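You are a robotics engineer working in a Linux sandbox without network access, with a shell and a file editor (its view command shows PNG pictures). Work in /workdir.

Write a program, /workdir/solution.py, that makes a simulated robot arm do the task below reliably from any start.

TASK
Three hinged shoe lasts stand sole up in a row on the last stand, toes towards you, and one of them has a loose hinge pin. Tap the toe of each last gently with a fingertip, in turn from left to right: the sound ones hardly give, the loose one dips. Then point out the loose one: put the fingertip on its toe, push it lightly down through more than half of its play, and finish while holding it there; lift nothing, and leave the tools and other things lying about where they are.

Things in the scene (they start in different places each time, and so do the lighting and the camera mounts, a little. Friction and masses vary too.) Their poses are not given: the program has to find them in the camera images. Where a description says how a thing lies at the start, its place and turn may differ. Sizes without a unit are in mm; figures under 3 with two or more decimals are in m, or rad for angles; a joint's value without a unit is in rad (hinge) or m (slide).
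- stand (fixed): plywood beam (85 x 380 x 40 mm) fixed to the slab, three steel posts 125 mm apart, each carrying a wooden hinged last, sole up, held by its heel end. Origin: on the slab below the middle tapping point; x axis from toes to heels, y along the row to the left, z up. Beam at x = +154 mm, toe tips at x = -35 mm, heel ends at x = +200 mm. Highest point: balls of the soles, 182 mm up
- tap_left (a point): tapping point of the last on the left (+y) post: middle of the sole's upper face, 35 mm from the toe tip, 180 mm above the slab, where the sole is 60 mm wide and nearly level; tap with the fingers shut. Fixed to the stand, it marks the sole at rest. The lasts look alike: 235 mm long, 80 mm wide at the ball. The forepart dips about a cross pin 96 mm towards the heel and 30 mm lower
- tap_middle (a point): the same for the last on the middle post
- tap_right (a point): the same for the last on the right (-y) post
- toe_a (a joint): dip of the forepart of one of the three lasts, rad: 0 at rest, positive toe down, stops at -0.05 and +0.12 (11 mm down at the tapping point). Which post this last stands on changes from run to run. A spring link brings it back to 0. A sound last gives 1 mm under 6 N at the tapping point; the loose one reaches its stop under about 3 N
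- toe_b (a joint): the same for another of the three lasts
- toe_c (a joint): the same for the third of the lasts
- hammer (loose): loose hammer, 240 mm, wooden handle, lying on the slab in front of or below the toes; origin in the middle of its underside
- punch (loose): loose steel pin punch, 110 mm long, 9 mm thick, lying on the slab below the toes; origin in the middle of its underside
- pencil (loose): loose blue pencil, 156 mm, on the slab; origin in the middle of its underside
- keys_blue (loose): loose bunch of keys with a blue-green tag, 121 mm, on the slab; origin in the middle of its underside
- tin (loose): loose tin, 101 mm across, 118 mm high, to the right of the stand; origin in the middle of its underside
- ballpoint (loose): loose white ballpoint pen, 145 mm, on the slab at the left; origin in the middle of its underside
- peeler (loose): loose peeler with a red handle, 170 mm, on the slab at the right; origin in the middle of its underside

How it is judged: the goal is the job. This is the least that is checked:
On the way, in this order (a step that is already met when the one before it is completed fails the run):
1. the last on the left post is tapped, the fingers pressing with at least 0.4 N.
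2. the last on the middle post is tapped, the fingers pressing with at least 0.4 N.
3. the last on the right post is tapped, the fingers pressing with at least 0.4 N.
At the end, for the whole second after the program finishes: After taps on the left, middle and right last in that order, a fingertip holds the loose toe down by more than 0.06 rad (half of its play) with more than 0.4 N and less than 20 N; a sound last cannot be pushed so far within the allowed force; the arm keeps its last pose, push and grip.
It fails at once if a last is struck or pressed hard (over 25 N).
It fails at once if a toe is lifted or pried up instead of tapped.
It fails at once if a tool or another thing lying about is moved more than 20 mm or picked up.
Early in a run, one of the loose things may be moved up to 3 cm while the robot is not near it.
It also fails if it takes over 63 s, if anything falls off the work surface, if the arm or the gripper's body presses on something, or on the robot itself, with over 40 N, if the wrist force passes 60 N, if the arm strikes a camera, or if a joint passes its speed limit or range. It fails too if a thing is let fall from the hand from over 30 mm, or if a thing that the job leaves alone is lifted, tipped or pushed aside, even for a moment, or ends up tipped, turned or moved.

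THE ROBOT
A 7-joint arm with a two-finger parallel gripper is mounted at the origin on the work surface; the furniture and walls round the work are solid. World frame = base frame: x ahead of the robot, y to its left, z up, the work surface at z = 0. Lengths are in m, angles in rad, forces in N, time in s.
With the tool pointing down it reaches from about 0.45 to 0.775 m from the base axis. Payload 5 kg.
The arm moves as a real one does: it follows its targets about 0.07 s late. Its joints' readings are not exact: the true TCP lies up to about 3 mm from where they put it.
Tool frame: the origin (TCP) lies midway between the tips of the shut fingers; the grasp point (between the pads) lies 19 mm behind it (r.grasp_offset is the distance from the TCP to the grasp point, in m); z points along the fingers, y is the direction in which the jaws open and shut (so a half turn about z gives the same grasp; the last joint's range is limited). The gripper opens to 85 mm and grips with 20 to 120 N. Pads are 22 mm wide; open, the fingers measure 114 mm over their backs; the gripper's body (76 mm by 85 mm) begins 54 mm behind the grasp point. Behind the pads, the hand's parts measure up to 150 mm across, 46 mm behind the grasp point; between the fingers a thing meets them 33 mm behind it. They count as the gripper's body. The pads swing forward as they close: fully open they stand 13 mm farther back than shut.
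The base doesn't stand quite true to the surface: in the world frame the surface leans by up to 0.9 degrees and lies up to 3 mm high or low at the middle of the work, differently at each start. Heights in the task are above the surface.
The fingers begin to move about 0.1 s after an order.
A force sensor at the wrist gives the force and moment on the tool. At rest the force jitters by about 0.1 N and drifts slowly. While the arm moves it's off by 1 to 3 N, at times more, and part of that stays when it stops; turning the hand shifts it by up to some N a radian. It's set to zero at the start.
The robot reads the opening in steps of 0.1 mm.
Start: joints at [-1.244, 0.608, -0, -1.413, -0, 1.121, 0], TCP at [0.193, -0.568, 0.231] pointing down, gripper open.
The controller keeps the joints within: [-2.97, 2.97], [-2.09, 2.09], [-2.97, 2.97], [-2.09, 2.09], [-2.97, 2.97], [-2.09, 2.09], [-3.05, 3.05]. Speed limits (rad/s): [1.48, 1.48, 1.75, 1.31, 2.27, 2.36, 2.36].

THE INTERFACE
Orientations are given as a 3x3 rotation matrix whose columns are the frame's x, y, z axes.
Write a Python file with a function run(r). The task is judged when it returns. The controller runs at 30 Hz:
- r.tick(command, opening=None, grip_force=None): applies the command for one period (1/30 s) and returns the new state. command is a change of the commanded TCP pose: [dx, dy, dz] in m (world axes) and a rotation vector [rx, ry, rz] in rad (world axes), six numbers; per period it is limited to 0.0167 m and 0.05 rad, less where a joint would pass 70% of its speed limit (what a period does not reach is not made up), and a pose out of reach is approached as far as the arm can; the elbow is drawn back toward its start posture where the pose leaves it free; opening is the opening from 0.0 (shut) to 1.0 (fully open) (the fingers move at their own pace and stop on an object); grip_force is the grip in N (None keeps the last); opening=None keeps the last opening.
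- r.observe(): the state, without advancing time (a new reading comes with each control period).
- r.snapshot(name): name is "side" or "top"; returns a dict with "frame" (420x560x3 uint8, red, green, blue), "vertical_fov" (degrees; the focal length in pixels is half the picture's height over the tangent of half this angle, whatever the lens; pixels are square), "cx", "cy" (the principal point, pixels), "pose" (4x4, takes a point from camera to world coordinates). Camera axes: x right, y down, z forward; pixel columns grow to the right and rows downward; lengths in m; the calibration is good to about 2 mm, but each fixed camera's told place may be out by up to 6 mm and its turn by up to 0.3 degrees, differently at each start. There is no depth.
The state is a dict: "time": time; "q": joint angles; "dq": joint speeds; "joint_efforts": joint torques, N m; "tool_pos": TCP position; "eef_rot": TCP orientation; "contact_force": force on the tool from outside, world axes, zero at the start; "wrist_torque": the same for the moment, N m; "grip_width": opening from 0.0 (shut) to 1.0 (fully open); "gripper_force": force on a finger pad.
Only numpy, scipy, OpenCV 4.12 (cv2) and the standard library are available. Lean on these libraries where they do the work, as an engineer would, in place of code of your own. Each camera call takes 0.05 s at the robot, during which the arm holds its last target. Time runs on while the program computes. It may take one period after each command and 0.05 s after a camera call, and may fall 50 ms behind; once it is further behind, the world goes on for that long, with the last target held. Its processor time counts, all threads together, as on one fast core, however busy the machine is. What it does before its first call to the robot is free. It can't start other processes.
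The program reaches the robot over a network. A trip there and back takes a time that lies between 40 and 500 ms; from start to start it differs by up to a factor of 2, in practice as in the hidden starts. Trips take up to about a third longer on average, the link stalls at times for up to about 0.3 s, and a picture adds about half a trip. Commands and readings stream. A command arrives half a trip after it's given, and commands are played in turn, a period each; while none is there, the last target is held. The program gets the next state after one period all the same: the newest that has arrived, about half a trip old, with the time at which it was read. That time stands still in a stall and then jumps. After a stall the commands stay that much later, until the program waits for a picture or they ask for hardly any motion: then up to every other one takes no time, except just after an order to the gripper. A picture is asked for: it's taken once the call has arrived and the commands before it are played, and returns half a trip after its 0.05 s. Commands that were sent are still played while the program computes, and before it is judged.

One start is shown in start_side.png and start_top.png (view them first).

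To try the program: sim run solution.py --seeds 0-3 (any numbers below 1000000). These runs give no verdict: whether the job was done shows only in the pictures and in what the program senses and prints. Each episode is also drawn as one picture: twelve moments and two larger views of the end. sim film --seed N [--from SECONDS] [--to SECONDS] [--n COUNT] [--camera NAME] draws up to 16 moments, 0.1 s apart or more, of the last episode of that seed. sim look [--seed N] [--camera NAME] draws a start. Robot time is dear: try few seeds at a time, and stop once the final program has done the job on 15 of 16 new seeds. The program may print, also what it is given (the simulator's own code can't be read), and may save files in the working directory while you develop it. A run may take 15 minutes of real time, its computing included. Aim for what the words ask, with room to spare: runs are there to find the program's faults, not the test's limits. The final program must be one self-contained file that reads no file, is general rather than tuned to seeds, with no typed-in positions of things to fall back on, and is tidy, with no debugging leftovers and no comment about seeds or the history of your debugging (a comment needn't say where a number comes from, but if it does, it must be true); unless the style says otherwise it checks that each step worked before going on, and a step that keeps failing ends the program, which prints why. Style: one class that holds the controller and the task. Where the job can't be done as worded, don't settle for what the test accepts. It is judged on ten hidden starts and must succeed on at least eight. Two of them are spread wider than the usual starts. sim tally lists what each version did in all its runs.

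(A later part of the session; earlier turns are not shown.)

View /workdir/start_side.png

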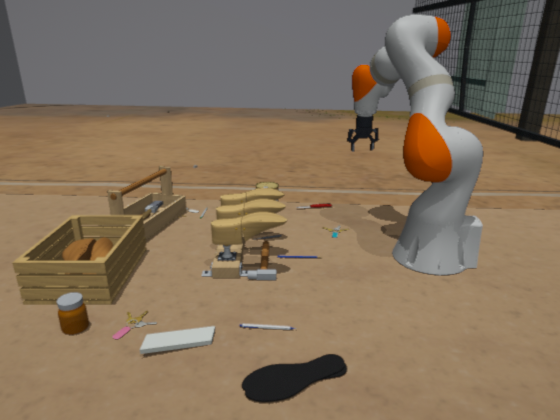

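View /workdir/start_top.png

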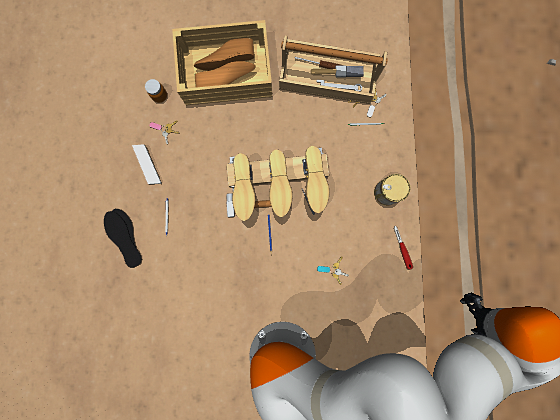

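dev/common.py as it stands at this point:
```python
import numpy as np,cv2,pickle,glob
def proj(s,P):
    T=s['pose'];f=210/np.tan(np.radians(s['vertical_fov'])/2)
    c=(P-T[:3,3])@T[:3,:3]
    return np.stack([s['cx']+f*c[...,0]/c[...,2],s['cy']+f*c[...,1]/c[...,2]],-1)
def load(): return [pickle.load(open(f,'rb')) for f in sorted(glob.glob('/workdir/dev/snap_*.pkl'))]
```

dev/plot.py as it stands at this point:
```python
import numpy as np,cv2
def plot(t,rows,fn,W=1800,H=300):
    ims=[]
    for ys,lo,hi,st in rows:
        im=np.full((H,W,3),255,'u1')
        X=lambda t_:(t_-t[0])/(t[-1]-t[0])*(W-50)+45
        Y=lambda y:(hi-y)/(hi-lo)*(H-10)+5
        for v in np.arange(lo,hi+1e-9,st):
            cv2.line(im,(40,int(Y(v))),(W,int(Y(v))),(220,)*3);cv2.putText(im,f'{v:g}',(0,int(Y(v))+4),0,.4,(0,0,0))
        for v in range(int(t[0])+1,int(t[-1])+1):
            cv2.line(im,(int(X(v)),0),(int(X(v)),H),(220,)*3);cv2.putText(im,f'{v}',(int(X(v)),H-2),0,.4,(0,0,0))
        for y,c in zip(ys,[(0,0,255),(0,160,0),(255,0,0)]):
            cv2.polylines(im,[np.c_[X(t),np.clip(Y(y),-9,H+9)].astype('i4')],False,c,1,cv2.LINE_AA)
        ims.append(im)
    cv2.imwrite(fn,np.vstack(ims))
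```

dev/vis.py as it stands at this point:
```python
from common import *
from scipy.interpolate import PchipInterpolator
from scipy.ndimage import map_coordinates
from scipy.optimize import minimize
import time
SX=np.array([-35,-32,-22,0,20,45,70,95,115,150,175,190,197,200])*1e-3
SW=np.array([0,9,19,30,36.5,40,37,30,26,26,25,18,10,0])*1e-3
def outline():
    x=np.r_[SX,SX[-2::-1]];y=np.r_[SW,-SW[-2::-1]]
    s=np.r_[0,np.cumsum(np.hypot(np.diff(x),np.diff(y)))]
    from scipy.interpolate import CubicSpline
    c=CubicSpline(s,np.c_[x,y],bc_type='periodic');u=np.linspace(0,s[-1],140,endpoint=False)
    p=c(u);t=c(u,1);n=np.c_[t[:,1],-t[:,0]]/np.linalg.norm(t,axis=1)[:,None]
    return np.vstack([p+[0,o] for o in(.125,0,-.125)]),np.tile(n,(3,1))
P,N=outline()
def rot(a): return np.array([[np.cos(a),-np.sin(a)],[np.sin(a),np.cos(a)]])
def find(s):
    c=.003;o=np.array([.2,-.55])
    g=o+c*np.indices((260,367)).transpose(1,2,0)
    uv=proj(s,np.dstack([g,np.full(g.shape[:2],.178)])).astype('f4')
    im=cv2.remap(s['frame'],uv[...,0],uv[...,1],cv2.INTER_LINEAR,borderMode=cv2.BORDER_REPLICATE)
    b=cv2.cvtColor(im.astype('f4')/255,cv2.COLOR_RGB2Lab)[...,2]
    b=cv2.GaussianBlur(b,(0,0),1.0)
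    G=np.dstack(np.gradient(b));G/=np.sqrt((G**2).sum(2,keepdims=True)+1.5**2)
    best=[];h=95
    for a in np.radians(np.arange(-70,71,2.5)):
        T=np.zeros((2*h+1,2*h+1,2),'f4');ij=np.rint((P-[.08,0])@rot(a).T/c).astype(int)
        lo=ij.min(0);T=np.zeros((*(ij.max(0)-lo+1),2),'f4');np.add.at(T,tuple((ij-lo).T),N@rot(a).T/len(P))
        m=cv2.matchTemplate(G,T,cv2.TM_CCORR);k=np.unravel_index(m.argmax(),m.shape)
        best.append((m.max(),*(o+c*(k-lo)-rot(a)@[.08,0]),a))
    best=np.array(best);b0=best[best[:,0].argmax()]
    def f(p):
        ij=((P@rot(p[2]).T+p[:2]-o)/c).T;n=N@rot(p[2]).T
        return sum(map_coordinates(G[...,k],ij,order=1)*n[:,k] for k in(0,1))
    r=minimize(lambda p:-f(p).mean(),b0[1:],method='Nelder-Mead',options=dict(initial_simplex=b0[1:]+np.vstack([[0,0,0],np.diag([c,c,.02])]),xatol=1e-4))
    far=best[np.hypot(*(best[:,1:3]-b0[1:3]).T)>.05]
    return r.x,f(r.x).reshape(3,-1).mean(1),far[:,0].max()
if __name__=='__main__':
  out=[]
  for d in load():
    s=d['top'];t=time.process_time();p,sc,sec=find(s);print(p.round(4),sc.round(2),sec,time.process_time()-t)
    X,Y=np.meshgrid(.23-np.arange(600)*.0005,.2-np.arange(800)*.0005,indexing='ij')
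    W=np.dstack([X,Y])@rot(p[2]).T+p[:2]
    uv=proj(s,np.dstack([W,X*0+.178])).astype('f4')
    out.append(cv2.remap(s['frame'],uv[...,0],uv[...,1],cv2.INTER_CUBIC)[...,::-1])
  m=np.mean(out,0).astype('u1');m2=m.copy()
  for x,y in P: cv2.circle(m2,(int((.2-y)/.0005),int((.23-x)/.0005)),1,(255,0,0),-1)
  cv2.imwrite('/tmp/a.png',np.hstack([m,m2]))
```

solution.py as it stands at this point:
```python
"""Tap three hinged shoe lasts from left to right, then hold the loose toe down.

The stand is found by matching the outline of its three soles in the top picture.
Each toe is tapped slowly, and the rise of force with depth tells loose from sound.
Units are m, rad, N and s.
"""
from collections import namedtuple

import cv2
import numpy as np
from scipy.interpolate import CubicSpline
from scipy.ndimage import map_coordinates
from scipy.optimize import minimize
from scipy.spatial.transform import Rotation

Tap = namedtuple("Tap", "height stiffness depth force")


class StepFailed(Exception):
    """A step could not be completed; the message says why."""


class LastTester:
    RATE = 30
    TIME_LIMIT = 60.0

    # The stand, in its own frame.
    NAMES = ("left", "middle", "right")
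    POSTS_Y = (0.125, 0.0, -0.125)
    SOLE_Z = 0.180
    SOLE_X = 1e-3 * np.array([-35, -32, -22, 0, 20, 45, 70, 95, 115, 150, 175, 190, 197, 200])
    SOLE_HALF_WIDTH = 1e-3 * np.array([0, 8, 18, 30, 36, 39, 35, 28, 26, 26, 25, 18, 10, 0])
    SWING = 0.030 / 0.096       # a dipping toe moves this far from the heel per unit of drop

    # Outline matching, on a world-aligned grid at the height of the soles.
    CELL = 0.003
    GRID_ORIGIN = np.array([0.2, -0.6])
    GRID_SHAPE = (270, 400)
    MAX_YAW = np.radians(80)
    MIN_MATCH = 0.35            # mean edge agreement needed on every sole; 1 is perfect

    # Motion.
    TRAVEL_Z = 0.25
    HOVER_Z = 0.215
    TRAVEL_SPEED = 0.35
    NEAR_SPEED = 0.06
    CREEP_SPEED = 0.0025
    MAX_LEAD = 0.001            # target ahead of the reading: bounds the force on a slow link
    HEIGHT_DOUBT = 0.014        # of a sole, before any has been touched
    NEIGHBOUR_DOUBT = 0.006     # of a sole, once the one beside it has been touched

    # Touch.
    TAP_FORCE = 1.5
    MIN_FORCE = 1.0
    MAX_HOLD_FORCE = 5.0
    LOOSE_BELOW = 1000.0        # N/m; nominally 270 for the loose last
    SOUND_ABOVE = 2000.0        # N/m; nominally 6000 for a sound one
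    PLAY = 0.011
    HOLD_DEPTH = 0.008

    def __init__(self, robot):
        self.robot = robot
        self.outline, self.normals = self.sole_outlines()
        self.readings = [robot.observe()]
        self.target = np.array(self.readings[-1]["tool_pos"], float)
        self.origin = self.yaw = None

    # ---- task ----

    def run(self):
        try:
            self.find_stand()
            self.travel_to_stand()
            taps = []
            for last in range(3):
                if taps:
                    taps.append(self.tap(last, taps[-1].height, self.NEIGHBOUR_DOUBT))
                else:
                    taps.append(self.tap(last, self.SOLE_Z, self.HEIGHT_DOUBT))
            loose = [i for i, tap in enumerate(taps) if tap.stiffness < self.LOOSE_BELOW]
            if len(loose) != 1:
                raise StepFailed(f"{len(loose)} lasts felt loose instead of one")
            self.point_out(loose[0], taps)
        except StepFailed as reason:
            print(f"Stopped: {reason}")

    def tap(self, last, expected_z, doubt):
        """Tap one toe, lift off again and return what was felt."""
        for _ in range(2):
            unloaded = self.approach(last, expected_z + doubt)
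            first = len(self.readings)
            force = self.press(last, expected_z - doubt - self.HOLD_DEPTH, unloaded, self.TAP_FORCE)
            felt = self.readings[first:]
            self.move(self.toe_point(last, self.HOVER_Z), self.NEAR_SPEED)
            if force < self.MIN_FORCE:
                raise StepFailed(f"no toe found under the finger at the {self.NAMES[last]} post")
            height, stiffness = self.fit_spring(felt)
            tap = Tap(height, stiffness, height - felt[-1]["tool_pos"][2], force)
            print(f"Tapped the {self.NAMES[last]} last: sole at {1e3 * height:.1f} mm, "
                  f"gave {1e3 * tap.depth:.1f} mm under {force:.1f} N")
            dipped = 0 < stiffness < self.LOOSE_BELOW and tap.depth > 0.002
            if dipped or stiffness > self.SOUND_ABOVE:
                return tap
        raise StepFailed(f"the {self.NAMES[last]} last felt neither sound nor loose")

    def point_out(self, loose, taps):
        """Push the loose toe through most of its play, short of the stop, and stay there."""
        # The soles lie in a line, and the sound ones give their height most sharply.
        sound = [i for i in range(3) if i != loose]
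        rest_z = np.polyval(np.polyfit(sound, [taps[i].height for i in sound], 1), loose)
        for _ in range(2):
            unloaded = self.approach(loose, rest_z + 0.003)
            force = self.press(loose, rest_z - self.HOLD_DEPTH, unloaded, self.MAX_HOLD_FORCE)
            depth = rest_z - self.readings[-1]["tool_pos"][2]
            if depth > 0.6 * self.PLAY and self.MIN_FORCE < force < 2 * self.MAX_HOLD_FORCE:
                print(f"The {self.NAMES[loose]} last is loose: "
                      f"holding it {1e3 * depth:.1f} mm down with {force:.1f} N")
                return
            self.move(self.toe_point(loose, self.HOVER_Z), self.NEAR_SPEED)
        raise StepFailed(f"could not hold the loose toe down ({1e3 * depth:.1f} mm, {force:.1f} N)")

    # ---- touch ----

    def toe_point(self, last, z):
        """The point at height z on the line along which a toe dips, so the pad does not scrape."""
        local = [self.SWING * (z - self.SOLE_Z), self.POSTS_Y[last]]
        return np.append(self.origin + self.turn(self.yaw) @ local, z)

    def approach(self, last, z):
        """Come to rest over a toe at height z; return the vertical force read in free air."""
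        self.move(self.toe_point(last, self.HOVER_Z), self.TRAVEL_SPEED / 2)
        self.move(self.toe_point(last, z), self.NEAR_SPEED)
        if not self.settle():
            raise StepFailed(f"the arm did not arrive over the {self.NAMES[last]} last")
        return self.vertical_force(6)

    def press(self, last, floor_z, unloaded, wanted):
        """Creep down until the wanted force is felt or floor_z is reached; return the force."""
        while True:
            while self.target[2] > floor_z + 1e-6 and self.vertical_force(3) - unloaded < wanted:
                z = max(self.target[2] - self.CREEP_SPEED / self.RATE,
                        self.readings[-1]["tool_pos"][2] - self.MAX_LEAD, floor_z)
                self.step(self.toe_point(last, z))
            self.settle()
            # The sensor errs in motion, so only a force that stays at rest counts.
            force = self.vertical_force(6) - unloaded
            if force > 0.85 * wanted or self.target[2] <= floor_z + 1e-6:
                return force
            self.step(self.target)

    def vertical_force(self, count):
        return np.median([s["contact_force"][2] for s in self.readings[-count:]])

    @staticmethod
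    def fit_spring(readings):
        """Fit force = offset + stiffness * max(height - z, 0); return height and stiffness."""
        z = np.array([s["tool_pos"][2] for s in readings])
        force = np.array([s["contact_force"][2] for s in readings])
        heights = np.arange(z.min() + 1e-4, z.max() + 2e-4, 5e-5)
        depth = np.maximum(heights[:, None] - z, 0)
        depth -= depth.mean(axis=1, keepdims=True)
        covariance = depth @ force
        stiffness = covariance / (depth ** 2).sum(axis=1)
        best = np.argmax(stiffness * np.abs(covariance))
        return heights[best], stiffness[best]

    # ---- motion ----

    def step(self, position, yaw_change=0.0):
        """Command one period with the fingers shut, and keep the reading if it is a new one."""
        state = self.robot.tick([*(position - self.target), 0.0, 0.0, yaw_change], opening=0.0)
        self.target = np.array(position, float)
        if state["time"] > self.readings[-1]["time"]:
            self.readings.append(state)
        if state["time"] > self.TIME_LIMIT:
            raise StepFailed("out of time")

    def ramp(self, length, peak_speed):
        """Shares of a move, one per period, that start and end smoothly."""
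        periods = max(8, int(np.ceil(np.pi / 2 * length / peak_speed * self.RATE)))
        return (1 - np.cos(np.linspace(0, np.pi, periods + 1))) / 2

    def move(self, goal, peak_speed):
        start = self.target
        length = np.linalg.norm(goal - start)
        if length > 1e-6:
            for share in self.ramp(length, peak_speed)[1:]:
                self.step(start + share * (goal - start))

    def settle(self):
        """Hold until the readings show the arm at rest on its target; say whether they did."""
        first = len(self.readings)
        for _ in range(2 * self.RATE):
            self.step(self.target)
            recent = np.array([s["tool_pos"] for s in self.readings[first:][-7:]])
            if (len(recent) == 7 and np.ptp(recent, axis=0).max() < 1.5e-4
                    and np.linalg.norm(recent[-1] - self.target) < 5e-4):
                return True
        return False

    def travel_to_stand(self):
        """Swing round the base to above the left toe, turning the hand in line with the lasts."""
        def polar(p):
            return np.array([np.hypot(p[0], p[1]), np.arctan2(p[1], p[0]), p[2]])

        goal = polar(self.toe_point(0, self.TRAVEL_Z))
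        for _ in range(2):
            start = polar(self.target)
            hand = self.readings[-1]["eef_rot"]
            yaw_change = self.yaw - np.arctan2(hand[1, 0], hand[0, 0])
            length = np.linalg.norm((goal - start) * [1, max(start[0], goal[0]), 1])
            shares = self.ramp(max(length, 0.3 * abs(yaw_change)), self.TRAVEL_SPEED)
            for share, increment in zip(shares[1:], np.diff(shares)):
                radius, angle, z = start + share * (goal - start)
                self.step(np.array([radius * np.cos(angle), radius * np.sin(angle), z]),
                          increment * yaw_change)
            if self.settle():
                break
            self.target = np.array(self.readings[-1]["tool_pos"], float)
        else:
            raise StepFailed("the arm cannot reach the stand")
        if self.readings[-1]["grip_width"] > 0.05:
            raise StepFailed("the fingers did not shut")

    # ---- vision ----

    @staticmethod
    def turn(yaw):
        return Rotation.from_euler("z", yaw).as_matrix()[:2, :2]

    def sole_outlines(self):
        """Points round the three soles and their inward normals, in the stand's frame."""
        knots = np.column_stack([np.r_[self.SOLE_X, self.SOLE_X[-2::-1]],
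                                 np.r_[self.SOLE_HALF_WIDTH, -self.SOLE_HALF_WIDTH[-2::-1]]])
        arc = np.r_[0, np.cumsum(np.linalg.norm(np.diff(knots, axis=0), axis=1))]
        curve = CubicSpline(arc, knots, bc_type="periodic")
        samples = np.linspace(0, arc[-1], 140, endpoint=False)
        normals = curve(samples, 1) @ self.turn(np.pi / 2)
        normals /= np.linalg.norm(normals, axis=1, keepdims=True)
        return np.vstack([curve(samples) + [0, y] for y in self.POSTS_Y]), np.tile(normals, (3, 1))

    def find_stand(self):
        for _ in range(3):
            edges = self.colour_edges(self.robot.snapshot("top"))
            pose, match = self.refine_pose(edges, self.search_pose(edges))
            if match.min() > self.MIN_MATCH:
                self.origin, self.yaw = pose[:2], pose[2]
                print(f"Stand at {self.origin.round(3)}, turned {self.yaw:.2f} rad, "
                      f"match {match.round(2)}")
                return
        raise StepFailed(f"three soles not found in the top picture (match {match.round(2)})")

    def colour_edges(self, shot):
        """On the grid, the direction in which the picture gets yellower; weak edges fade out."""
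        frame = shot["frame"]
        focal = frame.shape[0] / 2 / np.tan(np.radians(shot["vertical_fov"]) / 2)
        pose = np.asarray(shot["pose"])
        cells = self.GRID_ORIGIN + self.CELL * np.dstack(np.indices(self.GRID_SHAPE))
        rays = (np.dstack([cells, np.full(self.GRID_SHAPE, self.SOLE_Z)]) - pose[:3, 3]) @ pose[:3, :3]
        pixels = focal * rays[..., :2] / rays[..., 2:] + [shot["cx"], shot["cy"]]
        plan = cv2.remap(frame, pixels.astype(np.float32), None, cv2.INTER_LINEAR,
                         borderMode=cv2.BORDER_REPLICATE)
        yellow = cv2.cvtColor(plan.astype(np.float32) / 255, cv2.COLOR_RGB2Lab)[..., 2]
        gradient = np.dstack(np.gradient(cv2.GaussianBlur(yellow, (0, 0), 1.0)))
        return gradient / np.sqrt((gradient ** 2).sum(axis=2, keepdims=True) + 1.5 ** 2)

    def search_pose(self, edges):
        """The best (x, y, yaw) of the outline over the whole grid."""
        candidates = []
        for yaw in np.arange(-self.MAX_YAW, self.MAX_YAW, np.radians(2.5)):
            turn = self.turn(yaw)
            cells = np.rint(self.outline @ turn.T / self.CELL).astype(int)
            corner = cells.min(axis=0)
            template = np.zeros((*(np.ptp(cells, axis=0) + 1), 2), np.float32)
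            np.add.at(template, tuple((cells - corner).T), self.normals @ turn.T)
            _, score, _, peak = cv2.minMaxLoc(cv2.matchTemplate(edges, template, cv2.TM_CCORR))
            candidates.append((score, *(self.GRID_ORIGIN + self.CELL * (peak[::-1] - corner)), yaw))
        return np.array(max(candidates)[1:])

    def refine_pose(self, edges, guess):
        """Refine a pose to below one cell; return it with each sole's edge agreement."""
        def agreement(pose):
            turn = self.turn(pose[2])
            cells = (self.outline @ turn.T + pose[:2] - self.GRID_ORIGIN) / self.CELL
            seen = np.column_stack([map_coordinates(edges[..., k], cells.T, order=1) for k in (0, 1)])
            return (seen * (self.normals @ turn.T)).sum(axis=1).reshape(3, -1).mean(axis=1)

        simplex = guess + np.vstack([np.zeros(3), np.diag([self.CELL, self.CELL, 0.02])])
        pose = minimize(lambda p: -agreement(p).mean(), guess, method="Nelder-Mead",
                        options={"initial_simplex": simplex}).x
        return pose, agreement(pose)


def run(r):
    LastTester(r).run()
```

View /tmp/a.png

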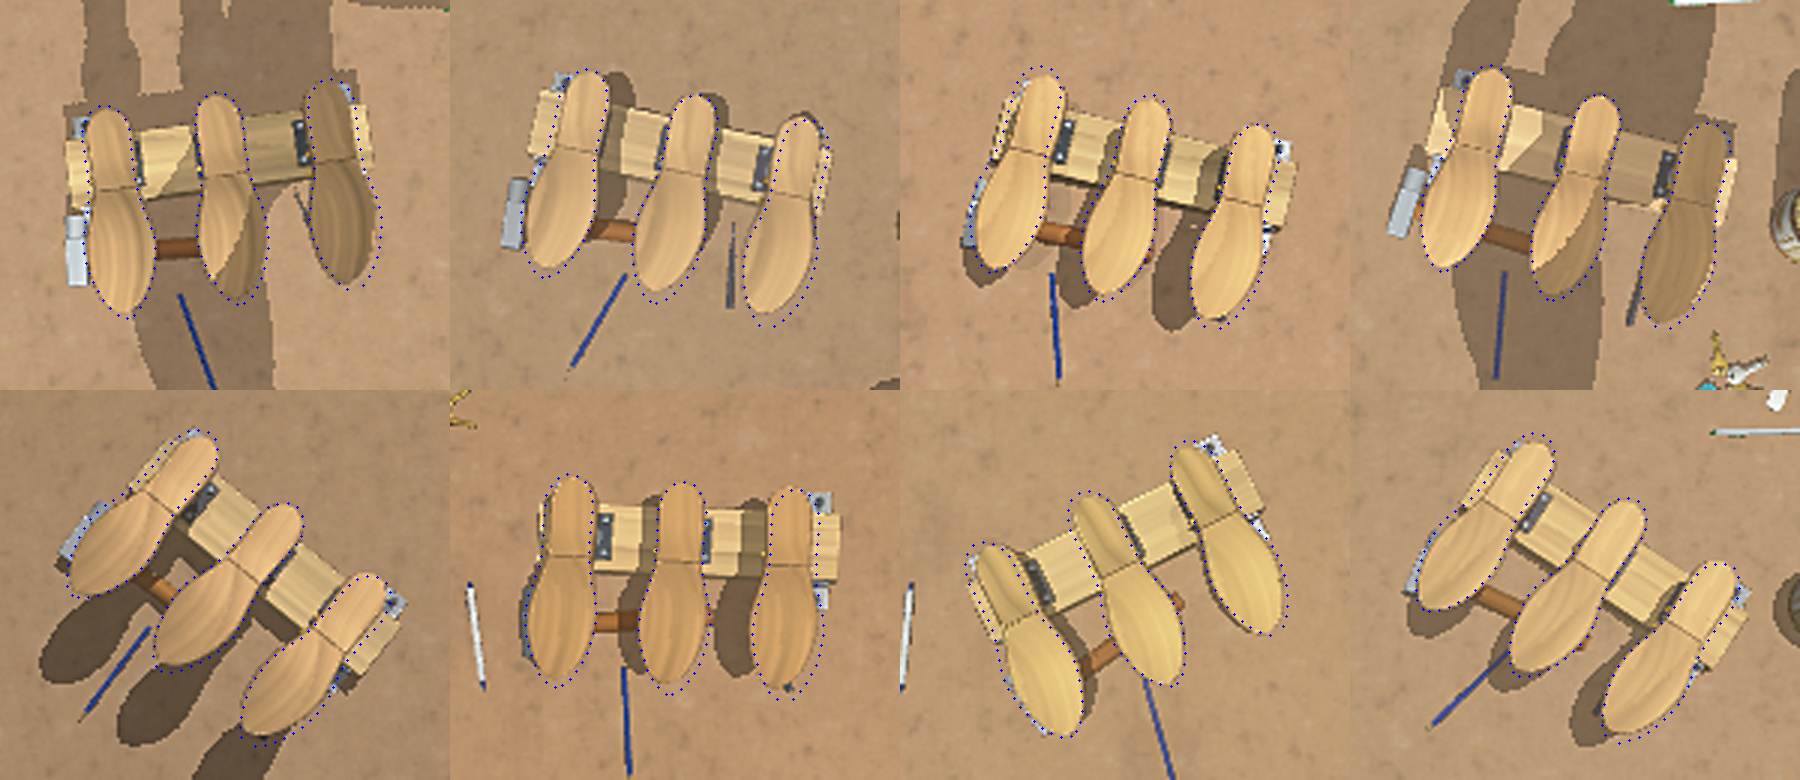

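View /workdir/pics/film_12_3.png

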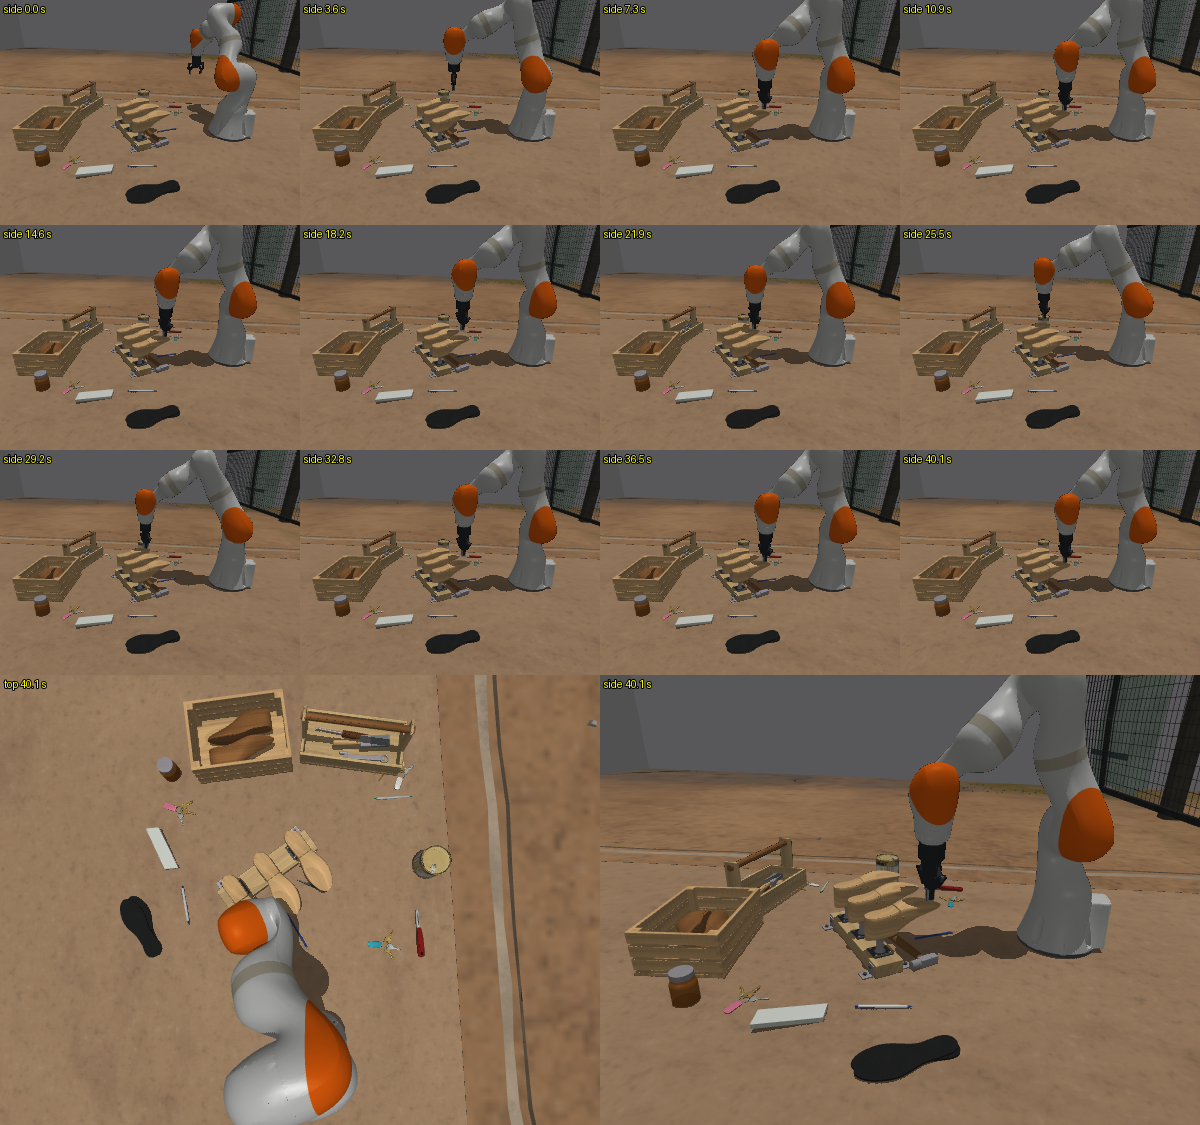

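```bash
cd /workdir/dev; cat > feat.py <<'E'
import sys;sys.path.insert(0,'..')
from common import *
from solution import LastTester
from multiprocessing import Pool
class R:
    def observe(s):return {'tool_pos':[0,0,0]}
t=LastTester(R());D=load();s=dict(D[6]['top']);s['pose']=np.mean([d['top']['pose'] for d in D],0)
def edges(s,kind):
    g=t.GRID_ORIGIN+t.CELL*np.dstack(np.indices(t.GRID_SHAPE));uv=proj(s,np.dstack([g,np.full(t.GRID_SHAPE,.18)])).astype('f4')
    p=cv2.remap(s['frame'],uv,None,1,borderMode=1).astype('f4')
    lab=cv2.cvtColor(p/255,cv2.COLOR_RGB2Lab);p=cv2.GaussianBlur(p,(0,0),1.);lab=cv2.GaussianBlur(lab,(0,0),1.)
    y,k={'b':(lab[...,2],1.5),'ratio':(lab[...,2]/(lab[...,0]+16),.012),'log':(np.log((p[...,0]+p[...,1]+10)/(2*p[...,2]+10)),.02)}[kind]
    G=np.dstack(np.gradient(y));return G/np.sqrt((G**2).sum(2,keepdims=True)+k*k)
def one(f):
    s['frame']=cv2.imread(f)[...,::-1].copy();o=[]
    for k in('b','ratio','log'):
        e=edges(s,k);p,m=t.refine_pose(e,t.search_pose(e));o.append([*p,m.min(),m.mean()])
    return o
cv2.setNumThreads(1)
F=sorted(glob.glob('tops/*.png'));A=np.array(Pool(4).map(one,F))
for i in range(3):print(np.sort(A[:,i,3])[:6].round(2),np.sort(A[:,i,4])[:6].round(2),np.median(A[:,i,4]),np.abs(A[:,i,:3]-A[:,0,:3]).max(0).round(4))
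print(sorted((round(float(min(np.linalg.norm(p[:2]+t.turn(p[2])@[0,y]) for y in t.POSTS_Y)),3),f) for p,f in zip(A[:,1],F))[:5])
E
OMP_NUM_THREADS=1 python3 feat.py
python3 - <<'E'
from common import *;from plot import *
ims=[]
for f in sorted(glob.glob('run_*.pkl')):
    R,sn,o,y=pickle.load(open(f,'rb'));t=np.array([s['time'] for s in R]);F=np.array([s['contact_force'] for s in R]);z=np.array([s['tool_pos'][2] for s in R])
    plot(t,[([(z-.18)*200,F[:,0],F[:,2]],-3,6,1)],'/tmp/a.png',H=320);ims.append(cv2.imread('/tmp/a.png'));print(f,np.degrees(np.abs([s['q'][3] for s in R]).max()))
cv2.imwrite('/tmp/a.png',np.vstack(ims))
E
```

View /tmp/a.png

```text
[0.17 0.39 0.4  0.51 0.52 0.54] [0.47 0.59 0.6  0.61 0.62 0.63] 0.741710884200862 [0. 0. 0.]
[0.49 0.57 0.58 0.58 0.59 0.59] [0.58 0.61 0.66 0.67 0.67 0.67] 0.7665312189316831 [0.0029 0.0018 0.0155]
[0.44 0.48 0.52 0.53 0.54 0.54] [0.53 0.54 0.56 0.61 0.62 0.63] 0.7229363445724833 [0.0028 0.0019 0.0163]
[(0.405, 'tops/162.png'), (0.413, 'tops/160.png'), (0.421, 'tops/142.png'), (0.423, 'tops/134.png'), (0.423, 'tops/161.png')]
run_0.481_0.054.pkl 113.76715403249891
run_0.495_0.151.pkl 101.70111555103271
run_0.506_-0.078.pkl 103.30889294252178
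run_0.542_0.063.pkl 96.00276100461771
```

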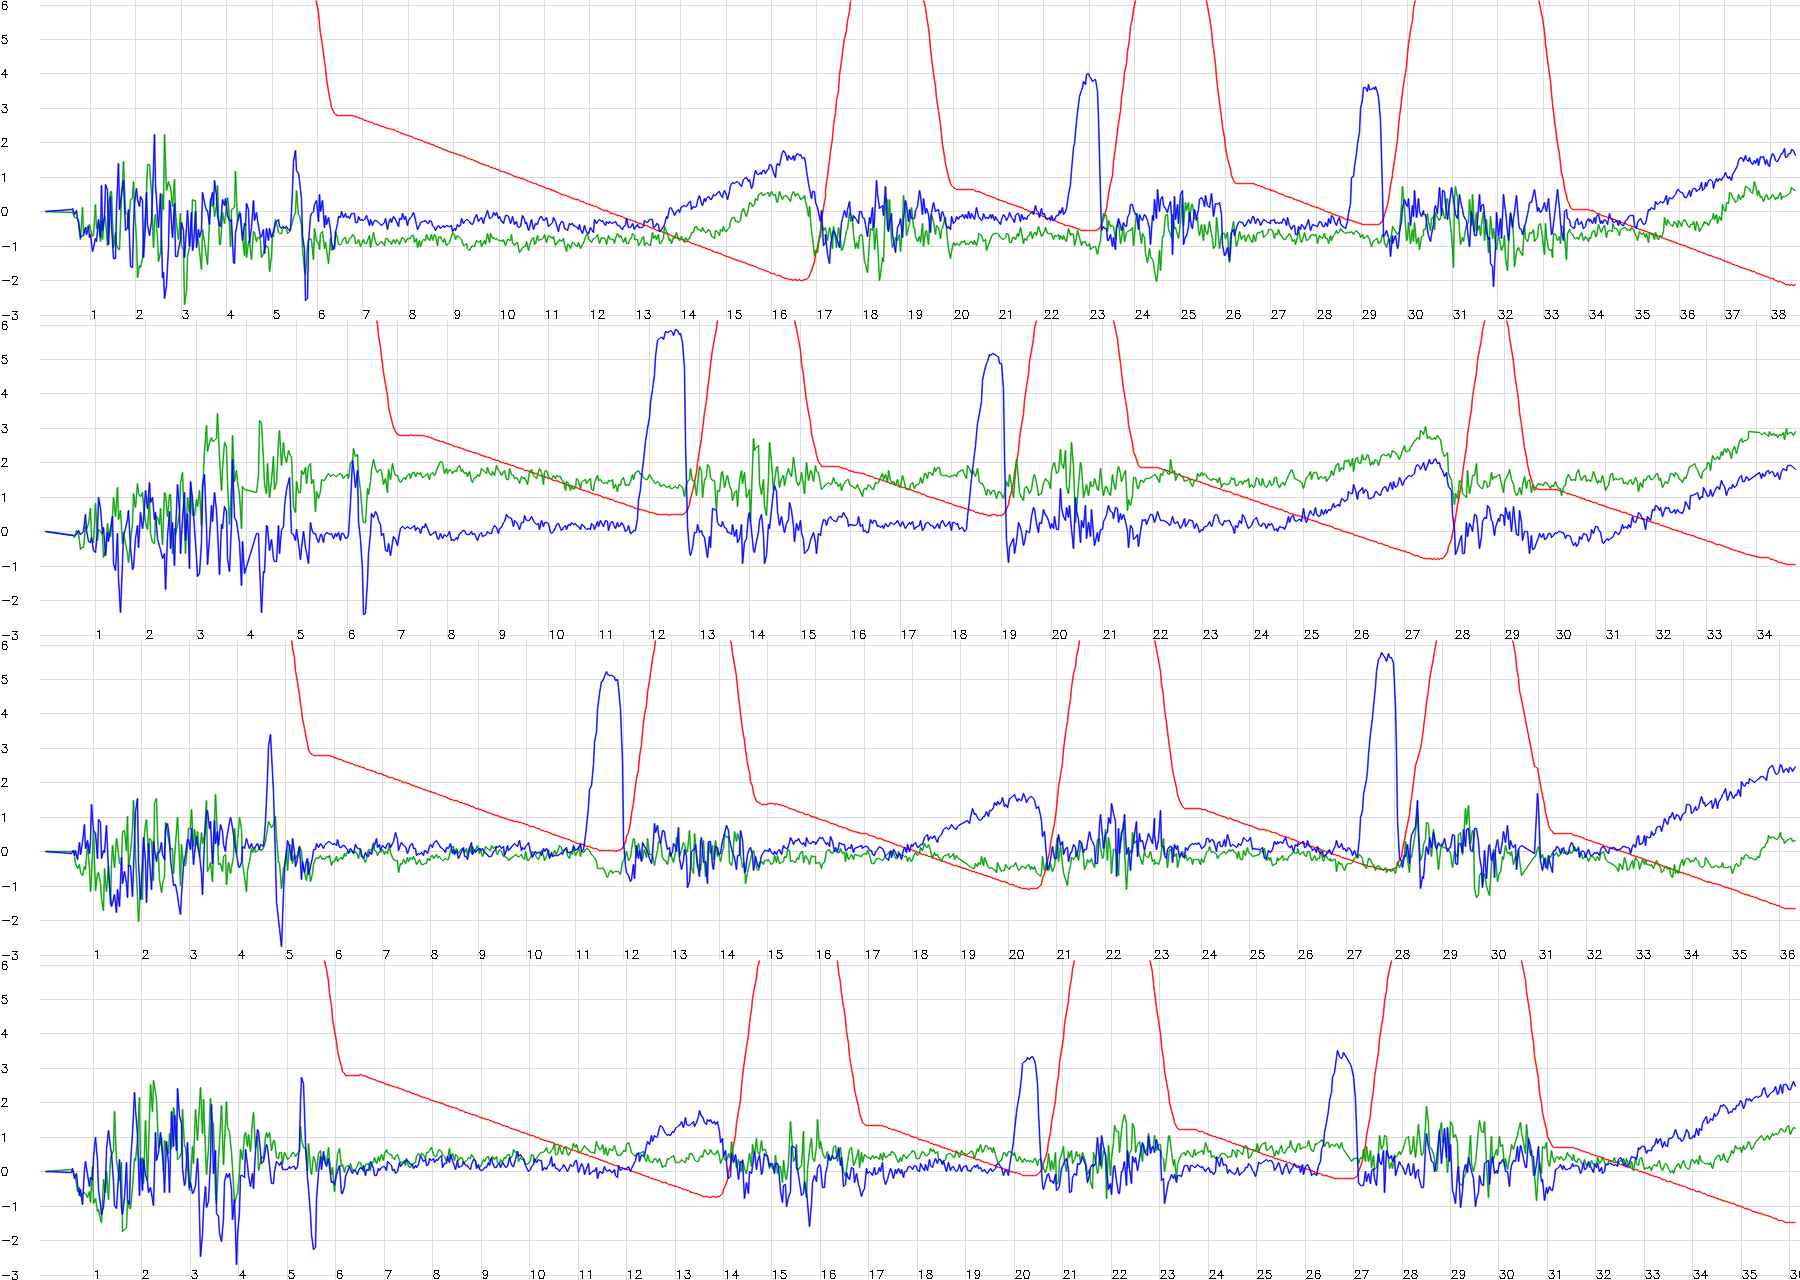

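```bash
cd /workdir; python3 - <<'E'
s=open('solution.py').read()
def rep(a,b):
    global s
    assert s.count(a)==1,a
    s=s.replace(a,b)
rep('''        yellow = cv2.cvtColor(plan.astype(np.float32) / 255, cv2.COLOR_RGB2Lab)[..., 2]
        gradient = np.dstack(np.gradient(cv2.GaussianBlur(yellow, (0, 0), 1.0)))
        return gradient / np.sqrt((gradient ** 2).sum(axis=2, keepdims=True) + 1.5 ** 2)
''','''        lab = cv2.GaussianBlur(cv2.cvtColor(plan.astype(np.float32) / 255, cv2.COLOR_RGB2Lab), (0, 0), 1.0)
        yellow = lab[..., 2] / (lab[..., 0] + 16)       # this ratio hardly changes in a shadow
        gradient = np.dstack(np.gradient(yellow))
        return gradient / np.sqrt((gradient ** 2).sum(axis=2, keepdims=True) + self.WEAK_EDGE ** 2)
''')
rep("    MIN_MATCH = 0.35 ","    WEAK_EDGE = 0.012           # change of yellowness per cell\n    MIN_MATCH = 0.30 ")
rep("    TRAVEL_Z = 0.25\n","    MIN_REACH = 0.45            # with the tool pointing straight down\n    HAND_LENGTH = 0.30          # from the wrist centre to the TCP\n    TRAVEL_Z = 0.25\n")
rep("def step(self, position, yaw_change=0.0):","def step(self, position, rotation=(0.0, 0.0, 0.0)):")
rep("0.0, 0.0, yaw_change], opening","*rotation], opening")
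rep('''            hand = self.readings[-1]["eef_rot"]
            yaw_change = self.yaw - np.arctan2(hand[1, 0], hand[0, 0])
''','''            hand = Rotation.from_matrix(self.readings[-1]["eef_rot"])
            rotation = (self.tapping_orientation() * hand.inv()).as_rotvec()
''')
rep("0.3 * abs(yaw_change))","0.3 * np.linalg.norm(rotation))")
rep("increment * yaw_change","increment * rotation")
rep('''    def travel_to_stand(self):
''','''    def tapping_orientation(self):
        """Fingers down and in line with the lasts; the wrist leans outward if a toe is too near."""
        nearest = min(np.linalg.norm(self.toe_point(last, self.SOLE_Z)[:2]) for last in range(3))
        lean = np.arcsin(max(self.MIN_REACH - nearest, 0.0) / self.HAND_LENGTH)
        return Rotation.from_euler("xyz", [np.pi, lean, self.yaw])

    def travel_to_stand(self):
''')
rep('''            taps = []
            for last in range(3):
                if taps:
                    taps.append(self.tap(last, taps[-1].height, self.NEIGHBOUR_DOUBT))
                else:
                    taps.append(self.tap(last, self.SOLE_Z, self.HEIGHT_DOUBT))
''','''            taps = [self.tap(0, self.SOLE_Z, self.HEIGHT_DOUBT)]
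            for last in (1, 2):
                taps.append(self.tap(last, taps[-1].height, self.NEIGHBOUR_DOUBT))
''')
open('solution.py','w').write(s)
E
sed '/^def run(r):/,$d' solution.py > dev/stop.py; cat >> dev/stop.py <<'E'
def run(r):
    t=LastTester(r); t.run()
    z0=t.target[2];i=int(np.argmin([np.linalg.norm(t.toe_point(k,z0)-t.target) for k in range(3)]))
    f0=t.vertical_force(6);print('max q4',max(abs(s['q'][3]) for s in t.readings),'tool z',t.readings[-1]['eef_rot'][:,2].round(3))
    for k in range(1,14):
        t.move(t.toe_point(i,z0-k*.0004),.005);t.settle();f=t.vertical_force(6)-f0;print(f'+{k*.4:.1f} mm: +{f:.1f} N',end='; ')
        if f>5:break
E
sim run dev/stop.py --seeds 162; sim run dev/stop.py --seeds 154
```

```text
seed 162: ran (44.19 s, 0.47 s of it while the program computed)
  peaks (forces smoothed over 0.04 s; joint_speed as a share of its limit): {'wrist_N': 13.17, 'joint_speed': 0.34}
  printed:
    Stand at [0.466 0.024], turned -0.49 rad, match [0.75 0.77 0.84]
    Tapped the left last: sole at 178.4 mm, gave 0.7 mm under 3.1 N
    Tapped the middle last: sole at 178.8 mm, gave 1.0 mm under 3.8 N
    Tapped the right last: sole at 179.6 mm, gave 6.2 mm under 1.4 N
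    The right last is loose: holding it 7.9 mm down with 1.8 N
    max q4 1.9539334801564154 tool z [-0.099  0.053 -0.994]
    +0.4 mm: +-0.2 N; +0.8 mm: +-0.0 N; +1.2 mm: +0.0 N; +1.6 mm: +0.1 N; +2.0 mm: +0.3 N; +2.4 mm: +0.2 N; +2.8 mm: +0.2 N; +3.2 mm: +0.7 N; +3.6 mm: +0.7 N; +4.0 mm: +0.9 N; +4.4 mm: +1.0 N; +4.8 mm: +4.7 N; +5.2 mm: +11.1 N; 
seed 162 drawn, picture: /workdir/pics/film_13_162.png
1 run
seed 154: ran (46.13 s, 0.38 s of it while the program computed)
  peaks (forces smoothed over 0.04 s; joint_speed as a share of its limit): {'wrist_N': 7.68, 'joint_speed': 0.33}
  printed:
    Stand at [0.51  0.029], turned 0.14 rad, match [0.74 0.69 0.65]
    Tapped the left last: sole at 180.6 mm, gave 7.6 mm under 1.5 N
    Tapped the middle last: sole at 178.8 mm, gave 0.7 mm under 3.1 N
    Tapped the right last: sole at 177.8 mm, gave 0.8 mm under 3.5 N
    The left last is loose: holding it 7.9 mm down with 1.6 N
    max q4 1.7557780633227706 tool z [ 0.  0. -1.]
    +0.4 mm: +0.1 N; +0.8 mm: +0.3 N; +1.2 mm: +0.5 N; +1.6 mm: +0.5 N; +2.0 mm: +0.6 N; +2.4 mm: +0.8 N; +2.8 mm: +0.9 N; +3.2 mm: +1.0 N; +3.6 mm: +1.1 N; +4.0 mm: +1.1 N; +4.4 mm: +5.9 N; 
seed 154 drawn, picture: /workdir/pics/film_14_154.png
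1 run
```

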